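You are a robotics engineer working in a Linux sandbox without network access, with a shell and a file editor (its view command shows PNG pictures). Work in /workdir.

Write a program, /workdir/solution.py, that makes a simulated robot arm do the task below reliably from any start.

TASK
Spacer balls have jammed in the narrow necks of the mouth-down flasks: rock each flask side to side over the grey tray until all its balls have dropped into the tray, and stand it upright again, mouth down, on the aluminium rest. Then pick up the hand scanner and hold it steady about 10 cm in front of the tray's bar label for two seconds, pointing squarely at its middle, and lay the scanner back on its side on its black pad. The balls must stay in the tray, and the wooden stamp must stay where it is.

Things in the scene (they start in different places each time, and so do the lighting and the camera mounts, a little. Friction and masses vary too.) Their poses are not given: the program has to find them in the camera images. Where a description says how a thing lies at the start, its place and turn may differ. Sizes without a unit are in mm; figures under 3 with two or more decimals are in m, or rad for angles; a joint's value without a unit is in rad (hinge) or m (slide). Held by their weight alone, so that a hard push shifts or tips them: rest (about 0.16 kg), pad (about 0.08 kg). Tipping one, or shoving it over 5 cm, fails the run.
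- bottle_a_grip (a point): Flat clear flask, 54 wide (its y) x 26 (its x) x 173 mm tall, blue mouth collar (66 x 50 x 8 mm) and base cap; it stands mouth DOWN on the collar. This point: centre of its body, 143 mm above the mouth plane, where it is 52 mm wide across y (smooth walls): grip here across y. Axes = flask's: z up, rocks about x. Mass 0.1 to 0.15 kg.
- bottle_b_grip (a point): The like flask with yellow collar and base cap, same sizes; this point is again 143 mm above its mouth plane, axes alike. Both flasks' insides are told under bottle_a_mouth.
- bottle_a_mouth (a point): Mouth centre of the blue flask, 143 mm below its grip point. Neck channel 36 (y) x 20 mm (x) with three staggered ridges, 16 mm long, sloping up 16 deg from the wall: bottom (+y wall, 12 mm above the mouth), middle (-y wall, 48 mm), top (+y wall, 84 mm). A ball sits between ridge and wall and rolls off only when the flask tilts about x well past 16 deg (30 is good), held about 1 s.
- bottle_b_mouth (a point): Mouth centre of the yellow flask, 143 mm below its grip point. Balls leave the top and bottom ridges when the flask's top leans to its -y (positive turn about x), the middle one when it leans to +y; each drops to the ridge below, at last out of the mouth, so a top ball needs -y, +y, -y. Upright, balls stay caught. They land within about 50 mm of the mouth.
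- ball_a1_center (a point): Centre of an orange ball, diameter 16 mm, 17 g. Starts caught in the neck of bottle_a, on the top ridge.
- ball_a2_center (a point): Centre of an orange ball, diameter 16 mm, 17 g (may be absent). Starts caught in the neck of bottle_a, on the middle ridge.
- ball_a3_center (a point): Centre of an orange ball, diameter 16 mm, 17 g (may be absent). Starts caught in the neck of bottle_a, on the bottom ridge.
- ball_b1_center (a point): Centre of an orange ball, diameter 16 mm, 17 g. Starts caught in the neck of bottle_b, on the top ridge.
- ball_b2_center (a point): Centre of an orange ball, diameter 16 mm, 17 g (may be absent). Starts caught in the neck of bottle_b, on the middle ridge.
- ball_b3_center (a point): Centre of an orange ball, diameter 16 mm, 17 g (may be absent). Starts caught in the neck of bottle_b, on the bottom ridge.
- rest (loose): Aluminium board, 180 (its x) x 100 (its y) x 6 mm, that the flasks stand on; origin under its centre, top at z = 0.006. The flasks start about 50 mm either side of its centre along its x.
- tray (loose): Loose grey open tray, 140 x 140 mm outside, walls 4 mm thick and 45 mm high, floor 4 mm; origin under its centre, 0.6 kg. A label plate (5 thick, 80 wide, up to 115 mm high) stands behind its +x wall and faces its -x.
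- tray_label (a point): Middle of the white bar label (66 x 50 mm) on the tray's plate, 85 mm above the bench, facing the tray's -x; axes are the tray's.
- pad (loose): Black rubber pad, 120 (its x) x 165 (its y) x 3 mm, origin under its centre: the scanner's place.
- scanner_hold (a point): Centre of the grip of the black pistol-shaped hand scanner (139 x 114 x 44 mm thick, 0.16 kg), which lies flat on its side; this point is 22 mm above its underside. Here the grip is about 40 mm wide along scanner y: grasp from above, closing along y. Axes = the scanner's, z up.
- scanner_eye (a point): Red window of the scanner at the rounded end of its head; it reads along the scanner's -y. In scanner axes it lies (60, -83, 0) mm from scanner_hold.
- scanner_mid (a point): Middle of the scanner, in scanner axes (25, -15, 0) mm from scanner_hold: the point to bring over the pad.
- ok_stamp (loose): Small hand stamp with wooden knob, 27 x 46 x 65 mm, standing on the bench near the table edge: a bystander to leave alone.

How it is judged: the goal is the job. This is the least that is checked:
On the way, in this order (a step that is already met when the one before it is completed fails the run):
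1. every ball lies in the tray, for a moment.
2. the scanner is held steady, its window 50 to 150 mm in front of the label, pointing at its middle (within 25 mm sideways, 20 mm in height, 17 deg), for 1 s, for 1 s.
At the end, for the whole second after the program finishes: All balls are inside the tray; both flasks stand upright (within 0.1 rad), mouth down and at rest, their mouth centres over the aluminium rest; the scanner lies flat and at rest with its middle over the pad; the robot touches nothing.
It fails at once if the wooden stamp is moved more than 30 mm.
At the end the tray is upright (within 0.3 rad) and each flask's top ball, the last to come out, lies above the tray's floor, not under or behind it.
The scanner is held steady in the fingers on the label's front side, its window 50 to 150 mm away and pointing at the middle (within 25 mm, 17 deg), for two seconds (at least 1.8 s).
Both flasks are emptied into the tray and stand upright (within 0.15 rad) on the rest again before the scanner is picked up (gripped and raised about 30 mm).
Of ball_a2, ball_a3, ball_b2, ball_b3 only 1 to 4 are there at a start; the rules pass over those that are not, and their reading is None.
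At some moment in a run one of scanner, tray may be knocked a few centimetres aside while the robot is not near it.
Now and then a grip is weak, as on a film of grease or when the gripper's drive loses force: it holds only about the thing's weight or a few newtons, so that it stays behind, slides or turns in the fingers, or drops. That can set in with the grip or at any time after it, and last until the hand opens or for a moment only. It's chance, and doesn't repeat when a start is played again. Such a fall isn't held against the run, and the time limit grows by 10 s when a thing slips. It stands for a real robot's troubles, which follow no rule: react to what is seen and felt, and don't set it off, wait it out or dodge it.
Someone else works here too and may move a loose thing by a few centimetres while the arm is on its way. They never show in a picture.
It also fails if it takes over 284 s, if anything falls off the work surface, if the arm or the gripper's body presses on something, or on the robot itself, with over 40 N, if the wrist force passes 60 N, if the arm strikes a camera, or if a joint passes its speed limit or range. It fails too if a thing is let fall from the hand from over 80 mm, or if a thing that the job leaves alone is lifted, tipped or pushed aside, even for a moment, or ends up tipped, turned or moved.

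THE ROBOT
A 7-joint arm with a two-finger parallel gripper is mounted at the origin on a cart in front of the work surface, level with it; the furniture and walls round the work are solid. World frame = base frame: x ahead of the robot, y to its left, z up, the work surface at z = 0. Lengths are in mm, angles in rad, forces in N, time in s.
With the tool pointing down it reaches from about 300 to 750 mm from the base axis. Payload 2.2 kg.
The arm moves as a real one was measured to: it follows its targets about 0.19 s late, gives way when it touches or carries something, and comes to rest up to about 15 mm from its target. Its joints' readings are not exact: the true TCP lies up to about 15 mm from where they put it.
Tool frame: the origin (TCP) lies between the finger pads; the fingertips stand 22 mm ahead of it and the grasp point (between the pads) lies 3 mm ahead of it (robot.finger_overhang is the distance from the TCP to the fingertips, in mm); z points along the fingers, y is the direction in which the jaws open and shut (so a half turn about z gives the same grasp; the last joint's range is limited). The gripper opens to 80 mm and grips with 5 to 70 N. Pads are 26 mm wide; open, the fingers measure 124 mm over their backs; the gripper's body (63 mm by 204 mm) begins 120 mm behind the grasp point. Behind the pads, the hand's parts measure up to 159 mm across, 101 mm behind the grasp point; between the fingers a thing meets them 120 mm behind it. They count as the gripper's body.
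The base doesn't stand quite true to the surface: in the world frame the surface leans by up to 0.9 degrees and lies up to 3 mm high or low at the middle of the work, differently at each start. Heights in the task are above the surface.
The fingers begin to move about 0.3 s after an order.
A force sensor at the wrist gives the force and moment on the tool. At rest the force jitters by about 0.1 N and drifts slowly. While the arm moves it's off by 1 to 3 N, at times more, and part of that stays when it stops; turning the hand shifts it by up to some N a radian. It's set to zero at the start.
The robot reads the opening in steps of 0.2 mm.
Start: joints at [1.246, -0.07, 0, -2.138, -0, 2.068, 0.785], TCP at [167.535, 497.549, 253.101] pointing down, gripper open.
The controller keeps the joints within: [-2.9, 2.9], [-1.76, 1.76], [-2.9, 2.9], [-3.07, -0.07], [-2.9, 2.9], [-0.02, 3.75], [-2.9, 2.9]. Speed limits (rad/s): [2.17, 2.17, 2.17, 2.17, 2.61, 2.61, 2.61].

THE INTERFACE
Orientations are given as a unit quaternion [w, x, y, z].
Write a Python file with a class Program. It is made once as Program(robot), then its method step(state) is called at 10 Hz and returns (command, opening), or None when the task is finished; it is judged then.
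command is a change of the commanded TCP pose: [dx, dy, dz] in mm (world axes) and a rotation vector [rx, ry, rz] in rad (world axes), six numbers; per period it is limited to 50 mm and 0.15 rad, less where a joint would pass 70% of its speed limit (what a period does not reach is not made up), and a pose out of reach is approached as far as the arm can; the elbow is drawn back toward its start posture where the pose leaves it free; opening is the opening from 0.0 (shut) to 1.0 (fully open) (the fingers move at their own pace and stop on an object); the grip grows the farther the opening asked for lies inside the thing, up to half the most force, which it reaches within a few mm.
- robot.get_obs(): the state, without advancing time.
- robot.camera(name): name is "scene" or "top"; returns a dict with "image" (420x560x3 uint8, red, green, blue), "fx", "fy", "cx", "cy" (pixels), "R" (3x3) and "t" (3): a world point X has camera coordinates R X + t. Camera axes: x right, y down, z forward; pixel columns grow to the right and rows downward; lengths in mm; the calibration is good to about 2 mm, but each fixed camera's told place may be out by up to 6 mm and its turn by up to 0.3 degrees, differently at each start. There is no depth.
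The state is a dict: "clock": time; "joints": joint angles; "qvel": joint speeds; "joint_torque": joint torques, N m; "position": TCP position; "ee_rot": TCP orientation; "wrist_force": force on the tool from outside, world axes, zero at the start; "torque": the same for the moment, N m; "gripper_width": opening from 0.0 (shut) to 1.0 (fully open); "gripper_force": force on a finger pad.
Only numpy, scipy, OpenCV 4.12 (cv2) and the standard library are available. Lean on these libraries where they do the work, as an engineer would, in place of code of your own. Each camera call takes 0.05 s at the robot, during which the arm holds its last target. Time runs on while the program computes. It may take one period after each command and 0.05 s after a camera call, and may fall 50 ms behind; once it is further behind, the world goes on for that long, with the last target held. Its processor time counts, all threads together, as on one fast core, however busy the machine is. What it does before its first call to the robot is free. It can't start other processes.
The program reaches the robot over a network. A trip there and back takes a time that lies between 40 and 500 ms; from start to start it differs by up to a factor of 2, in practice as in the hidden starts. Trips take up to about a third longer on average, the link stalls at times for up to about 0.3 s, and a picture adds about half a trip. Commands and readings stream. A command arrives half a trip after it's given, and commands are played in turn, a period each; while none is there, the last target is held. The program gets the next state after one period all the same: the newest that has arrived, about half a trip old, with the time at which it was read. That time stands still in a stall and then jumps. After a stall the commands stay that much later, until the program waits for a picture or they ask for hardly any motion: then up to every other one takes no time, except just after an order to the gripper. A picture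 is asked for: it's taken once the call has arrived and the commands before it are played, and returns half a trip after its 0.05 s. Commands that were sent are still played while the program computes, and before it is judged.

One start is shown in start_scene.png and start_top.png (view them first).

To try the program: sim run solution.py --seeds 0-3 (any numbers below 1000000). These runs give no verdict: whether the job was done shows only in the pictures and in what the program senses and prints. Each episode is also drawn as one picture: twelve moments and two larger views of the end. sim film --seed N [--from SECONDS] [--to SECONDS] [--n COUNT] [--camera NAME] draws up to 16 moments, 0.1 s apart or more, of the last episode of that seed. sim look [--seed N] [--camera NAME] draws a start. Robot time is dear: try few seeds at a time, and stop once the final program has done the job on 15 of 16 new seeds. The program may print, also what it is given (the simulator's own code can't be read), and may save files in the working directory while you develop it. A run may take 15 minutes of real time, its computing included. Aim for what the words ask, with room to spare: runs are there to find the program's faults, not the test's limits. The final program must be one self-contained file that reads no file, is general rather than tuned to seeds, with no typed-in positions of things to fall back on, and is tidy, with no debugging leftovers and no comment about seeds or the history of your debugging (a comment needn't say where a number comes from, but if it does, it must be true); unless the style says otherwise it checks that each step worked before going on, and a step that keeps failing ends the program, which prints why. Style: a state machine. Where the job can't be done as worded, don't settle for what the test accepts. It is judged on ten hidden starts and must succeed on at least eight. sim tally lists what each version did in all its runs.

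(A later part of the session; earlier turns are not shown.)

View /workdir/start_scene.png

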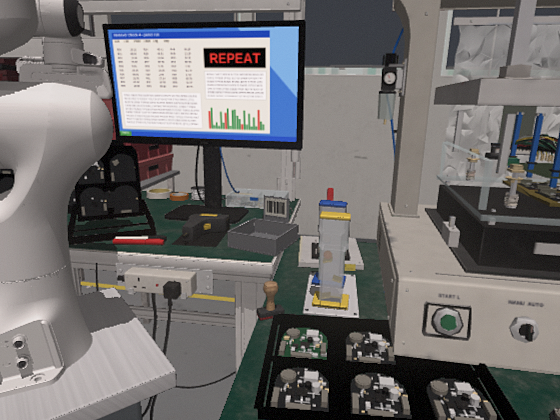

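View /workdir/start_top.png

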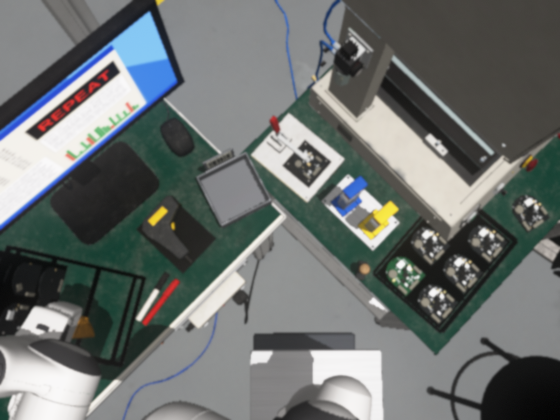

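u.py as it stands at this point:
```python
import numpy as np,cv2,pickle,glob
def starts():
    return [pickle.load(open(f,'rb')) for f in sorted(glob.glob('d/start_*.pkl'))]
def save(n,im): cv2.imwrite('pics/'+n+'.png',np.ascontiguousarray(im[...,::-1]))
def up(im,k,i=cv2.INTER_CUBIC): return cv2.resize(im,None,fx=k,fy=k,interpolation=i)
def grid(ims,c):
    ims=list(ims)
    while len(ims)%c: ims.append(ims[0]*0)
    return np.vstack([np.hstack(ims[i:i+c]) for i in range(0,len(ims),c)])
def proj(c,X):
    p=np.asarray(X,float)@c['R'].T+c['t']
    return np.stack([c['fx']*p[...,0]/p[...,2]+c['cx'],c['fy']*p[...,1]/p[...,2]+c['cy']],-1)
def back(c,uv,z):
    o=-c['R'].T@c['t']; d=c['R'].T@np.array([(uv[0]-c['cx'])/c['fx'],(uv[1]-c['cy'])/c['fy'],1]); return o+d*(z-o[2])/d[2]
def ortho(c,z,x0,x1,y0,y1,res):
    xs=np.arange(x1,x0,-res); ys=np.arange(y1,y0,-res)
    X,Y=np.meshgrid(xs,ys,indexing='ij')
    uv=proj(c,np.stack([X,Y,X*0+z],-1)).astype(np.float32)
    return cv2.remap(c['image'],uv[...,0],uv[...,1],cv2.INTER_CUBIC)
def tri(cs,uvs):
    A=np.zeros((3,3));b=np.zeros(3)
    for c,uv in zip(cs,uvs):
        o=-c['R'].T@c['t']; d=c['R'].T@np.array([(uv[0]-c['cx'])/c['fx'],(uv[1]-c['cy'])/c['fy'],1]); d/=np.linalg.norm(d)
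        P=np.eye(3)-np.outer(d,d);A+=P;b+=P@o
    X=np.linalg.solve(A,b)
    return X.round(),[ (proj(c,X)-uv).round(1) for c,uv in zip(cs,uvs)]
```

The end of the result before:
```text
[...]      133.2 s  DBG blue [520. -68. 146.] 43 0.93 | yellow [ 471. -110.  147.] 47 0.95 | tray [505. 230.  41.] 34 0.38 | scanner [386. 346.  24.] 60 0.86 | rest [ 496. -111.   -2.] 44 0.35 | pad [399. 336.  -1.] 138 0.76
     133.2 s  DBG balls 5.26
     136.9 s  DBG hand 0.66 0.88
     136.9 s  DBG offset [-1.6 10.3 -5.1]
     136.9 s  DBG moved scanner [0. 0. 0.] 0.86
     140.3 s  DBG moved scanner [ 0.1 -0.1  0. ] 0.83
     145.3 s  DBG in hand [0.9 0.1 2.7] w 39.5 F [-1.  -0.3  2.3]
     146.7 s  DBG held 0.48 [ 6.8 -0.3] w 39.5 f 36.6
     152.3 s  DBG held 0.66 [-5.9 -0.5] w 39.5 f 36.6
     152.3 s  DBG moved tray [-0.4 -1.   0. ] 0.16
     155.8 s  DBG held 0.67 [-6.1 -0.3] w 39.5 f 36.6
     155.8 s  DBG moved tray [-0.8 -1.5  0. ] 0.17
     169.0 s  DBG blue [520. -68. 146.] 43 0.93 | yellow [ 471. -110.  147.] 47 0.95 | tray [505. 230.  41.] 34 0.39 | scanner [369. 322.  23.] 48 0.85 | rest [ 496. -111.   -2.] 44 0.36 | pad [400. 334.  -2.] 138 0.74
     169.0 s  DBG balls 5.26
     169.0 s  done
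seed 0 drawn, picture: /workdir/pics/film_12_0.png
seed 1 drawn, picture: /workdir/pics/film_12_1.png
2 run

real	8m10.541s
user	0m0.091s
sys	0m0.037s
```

View /workdir/pics/film_12_1.png

```bash
cd /workdir; ls -la d/run*; cat > show.py <<'E'
from u import *
import sys
def load(f): return pickle.load(open(f,'rb'))
def crop(c,p,w,h,k):
    x,y=(proj(c,p)-[w//2,h//2]).astype(int); return up(np.pad(c['image'],((200,200),(200,200),(0,0)))[y+200:y+200+h,x+200:x+200+w],k)
def sheet(P,name='a',cols=6,w=100,h=130,k=3):
    o=[]
    for n,c,st,s,th,d in P:
        im=crop(c,st['position']-[0,0,50],w,h,k); cv2.putText(im,'%.1f %s'%(st['clock'],s),(2,14),0,.5,(255,0,0),2); o.append(im)
    save(name,grid(o,cols))
E
python3 -c "
from show import *
L,P=load(glob.glob('d/run*')[0]); print(len(P),L[-1][0]['clock'])
sheet([p for p in P if p[0]=='scene' and p[3] in('lift','carry','rock','inspect','scan')][:24])
for st,t,s,o in L:
  if 47<st['clock']<53 or 160<st['clock']<165: print(round(st['clock'],2),s,(st['position']-t).round(1),st['position'][2].round(1),st['wrist_force'].round(1))
"
```

View /workdir/pics/a.png

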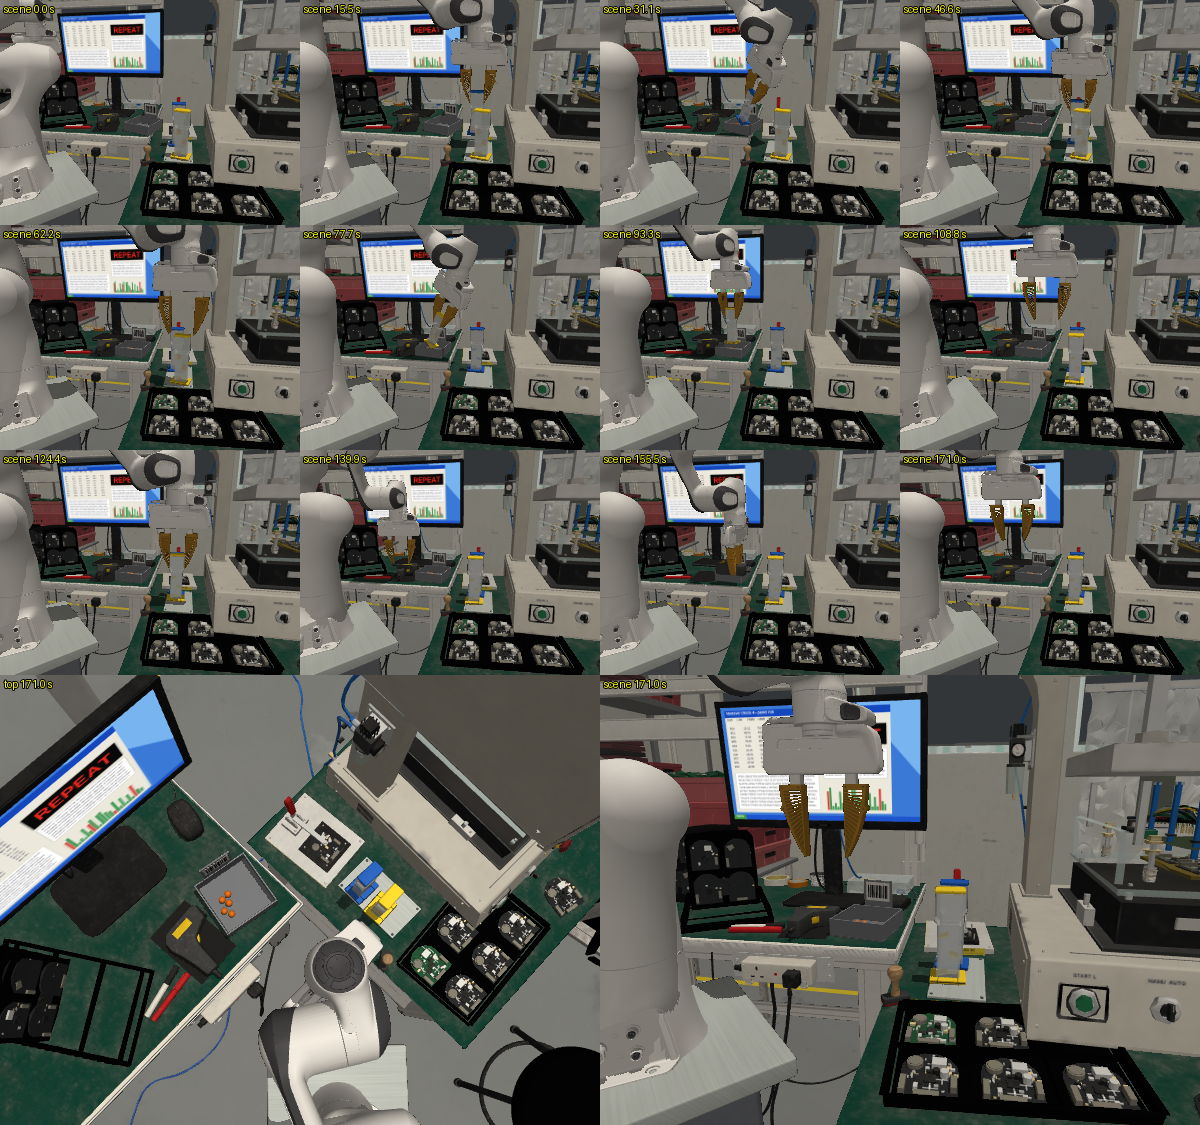

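```text
-rw-r--r-- 1 agent agent 60890877 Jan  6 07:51 d/run_1799221398997.pkl
85 169.5
47.16 stand_flask [-4.  -0.5  0.2] 171.4 [-0.7 -0.  -1.1]
47.24 stand_flask [-4.1 -0.5  1.3] 171.4 [-0.6 -0.  -1. ]
47.35 stand_flask [-4.1 -0.6  2.5] 171.3 [-0.7 -0.1 -0.9]
47.43 stand_flask [-4.1 -0.5  3.7] 171.4 [-0.6 -0.2 -1. ]
47.54 stand_flask [-4.  -0.4  4.7] 171.1 [-0.4 -0.1 -0.7]
47.66 stand_flask [-4.3 -0.3  5.1] 170.3 [-0.2 -0.3 -0.9]
47.74 stand_flask [-4.4 -0.3  5.4] 169.4 [-0.2  0.3 -0.8]
47.85 stand_flask [-4.5 -0.4  5.3] 168.1 [-0.1  0.1 -0.6]
47.95 stand_flask [-4.6 -0.3  5.2] 166.8 [ 0.1  0.3 -1. ]
48.06 stand_flask [-4.5 -0.3  5. ] 165.4 [ 0.2 -0.2 -0.5]
48.15 stand_flask [-4.5 -0.4  5. ] 164.3 [ 0.1 -0.2 -0.8]
48.25 stand_flask [-4.5 -0.3  5. ] 163.0 [-0.2 -0.1 -0.9]
48.36 stand_flask [-4.5 -0.4  4.9] 161.8 [-0.3  0.1 -0.9]
48.46 stand_flask [-4.5 -0.4  5.1] 160.7 [-0.5  0.1  0.5]
48.56 stand_flask [-4.3 -0.4  6.2] 160.6 [-0.3  0.   0.6]
48.66 stand_flask [-4.1 -0.4  7.3] 160.5 [-0.9  0.2  0.9]
48.74 stand_flask [-4.  -0.3  8.3] 160.4 [-0.7  0.2  1. ]
48.86 stand_flask [-4.  -0.3  8.9] 159.7 [-0.6  0.1  1.3]
48.95 stand_flask [-4.  -0.2  9.2] 158.8 [-0.8 -0.   1.6]
49.06 stand_flask [-4.  -0.1  9.1] 157.6 [-0.4 -0.2  1.7]
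49.15 stand_flask [-3.8  0.1  9.2] 156.4 [-0.5 -0.1  1.6]
49.26 stand_flask [-3.8  0.2  9. ] 155.1 [-0.3  0.5  1.2]
49.35 stand_flask [-3.7  0.2  9.1] 154.0 [-0.6  0.2  1. ]
49.43 stand_flask [-3.7  0.2  9.3] 153.0 [-0.5 -0.2  0.9]
49.56 stand_flask [-3.7  0.3  9.1] 151.5 [-0.5  0.4  1.3]
49.66 stand_flask [-3.6  0.3  7.9] 150.4 [-0.9  0.2  1.5]
49.75 stand_flask [-3.6  0.3  6.8] 149.2 [-0.4 -0.4  1.5]
49.85 stand_flask [-3.6  0.4  5.6] 148.1 [-0.4 -0.   1.4]
49.95 stand_flask [-3.6  0.4  4.5] 146.9 [-0.9  0.2  2.1]
50.03 stand_flask [-3.5  0.4  4.2] 146.6 [-0.6  0.5  1.3]
50.46 release [-3.5  0.4  3.6] 146.1 [-0.9  0.3  1.6]
50.55 release [-3.5  0.4  3.6] 146.1 [-0.9 -0.   1.8]
50.66 release [-3.5  0.4  3.7] 146.1 [-0.8  0.3  1.7]
50.76 release [-3.5  0.4  3.7] 146.1 [-0.8  0.2  1.6]
50.86 release [-3.6  0.5  3.6] 146.1 [-0.8  0.2  1.7]
50.96 release [-3.6  0.4  3.5] 146.0 [-0.4  0.1  0.9]
51.04 release [-3.7  0.2  3. ] 145.4 [-0.4  0.   0.8]
51.16 release [-3.6 -0.1  2.2] 144.6 [-0.7  0.2  0. ]
51.26 release [-3.6 -0.3  1.8] 144.3 [-0.4  0.1 -0.1]
51.33 release [-3.5 -0.3  1.8] 144.2 [-0.2  0.2 -0.1]
51.71 release [-3.5 -0.1  1.8] 144.2 [-0.3 -0.   0.1]
51.82 release [-3.5 -0.2  1.8] 144.3 [-0.3 -0.  -0.1]
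51.92 release [-3.5 -0.2  1.8] 144.2 [-0.3  0.2 -0.1]
52.02 release [-3.5 -0.1 -0.3] 144.2 [-0.5  0.  -0. ]
52.12 release [-3.5 -0.2 -5.8] 144.2 [-0.4 -0.1 -0. ]
52.21 release [ -3.5  -0.1 -13.8] 144.2 [-0.3  0.1 -0.1]
52.3 release [ -3.5  -0.1 -23.3] 144.2 [-0.5  0.2 -0.2]
52.42 release [ -3.5  -0.1 -33.2] 144.2 [-0.2  0.   0. ]
52.52 release [ -3.3  -0.2 -42.5] 144.4 [-0.3 -0.1 -0.1]
52.59 release [ -2.3  -0.3 -49.1] 145.7 [-0.6 -0.3 -0.3]
52.73 release [  1.5  -0.9 -47.4] 153.0 [-0.6  0.2 -0.4]
52.81 release [  2.9  -1.1 -42.1] 160.3 [ 0.3 -0.5 -0.1]
52.92 survey [  3.6  -1.1 -34. ] 171.6 [-0.3  0.5 -0.1]
160.12 lay_scanner [-7. -5.  0.] 41.5 [-0.1 -0.1 -1.4]
160.2 lay_scanner [-6.9 -5.   1.3] 41.5 [-0.  -0.2 -1.4]
160.29 lay_scanner [-6.9 -5.1  2.4] 41.5 [-0.1 -0.2 -1.6]
160.41 lay_scanner [-6.8 -5.2  3.6] 41.5 [ 0.  -0.1 -1.7]
160.51 lay_scanner [-6.6 -5.2  4.7] 41.3 [ 0.4 -0.  -1.5]
160.61 lay_scanner [-6.5 -5.2  5.2] 40.6 [ 0.1 -0.1 -1.4]
160.72 lay_scanner [-6.5 -5.2  5.2] 39.5 [-0.2  0.1 -1.4]
160.82 lay_scanner [-6.5 -5.3  5.1] 38.1 [-0.7  0.2 -1.3]
160.92 lay_scanner [-6.5 -5.3  4.9] 36.8 [-0.1  0.1 -1.4]
160.99 lay_scanner [-6.5 -5.3  5.1] 35.8 [ 0.   0.2 -1.2]
161.12 lay_scanner [-6.5 -5.4  4.8] 34.2 [-0.3  0.5 -0.7]
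161.21 lay_scanner [-6.6 -5.4  5.3] 33.5 [-1.2 -0.2  0.7]
161.32 lay_scanner [-6.6 -5.3  6.4] 33.4 [-1.4 -0.3  0.9]
161.4 lay_scanner [-6.5 -5.2  7.4] 33.3 [-1.4 -0.1  1.3]
161.5 lay_scanner [-6.4 -5.1  8.2] 32.9 [-1.7 -0.2  1.6]
161.59 lay_scanner [-6.5 -5.1  9. ] 32.5 [-2.2 -0.6  2.5]
161.71 lay_scanner [-6.4 -5.   8.7] 32.2 [-2.6 -0.7  3.3]
161.81 lay_scanner [-6.3 -4.8  8.4] 31.9 [-2.7 -1.4  4.4]
161.9 lay_scanner [-6.3 -4.8  8.4] 31.8 [-3.3 -1.5  5. ]
162.01 lay_scanner [-6.3 -4.8  8.4] 31.8 [-3.3 -1.3  5.4]
162.12 lay_scanner [-6.3 -4.8  8.4] 31.8 [-3.3 -1.2  5.4]
162.51 lay_scanner [-6.3 -4.7  8. ] 31.8 [-3.6 -1.5  5.9]
162.61 lay_scanner [-6.3 -4.7  7.4] 31.8 [-3.5 -1.5  6. ]
162.7 lay_scanner [-6.3 -4.7  7.1] 31.8 [-3.5 -1.5  5.9]
162.8 release [-6.3 -4.7  7. ] 31.8 [-3.6 -1.3  6.4]
162.9 release [-6.3 -4.7  7. ] 31.8 [-3.6 -1.4  6.3]
163.01 release [-6.3 -4.8  7. ] 31.8 [-3.5 -1.3  6.4]
163.11 release [-6.3 -4.8  7. ] 31.8 [-3.8 -1.5  6.6]
163.18 release [-6.3 -4.8  7. ] 31.8 [-3.9 -1.4  6.6]
163.31 release [-6.2 -4.8  7. ] 31.8 [-3.  -0.3  4. ]
163.4 release [-5.7 -4.5  6.2] 31.0 [-0.4  0.4  0.8]
163.51 release [-5.1 -4.8  4. ] 28.8 [-0.3  0.5  1.8]
163.6 release [-4.5 -4.6  3.7] 28.5 [-1.  -0.3  3.8]
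163.69 release [-4.3 -4.2  3.9] 28.7 [-1.  -0.   2.6]
164.09 release [-4.4 -4.1  3.9] 28.7 [-0.7  0.1  2.5]
164.2 release [-4.4 -4.1  3.9] 28.7 [-1.   0.   2.4]
164.29 release [-4.4 -4.1  3.9] 28.7 [-0.9  0.2  2.5]
164.4 release [-4.4 -4.1  1.9] 28.7 [-0.9  0.   2.6]
164.51 release [-4.3 -4.1 -3.6] 28.7 [-0.9  0.2  2.6]
164.61 release [ -4.4  -4.1 -11.6] 28.7 [-1.  -0.1  2.6]
164.7 release [ -4.3  -4.1 -21.1] 28.7 [-1.3  0.2  2.5]
164.79 release [ -4.2  -4.1 -31. ] 28.8 [-1.4 -0.1  2. ]
164.9 release [ -3.7  -3.9 -40.1] 29.1 [-1.  -0.4  0.7]
```

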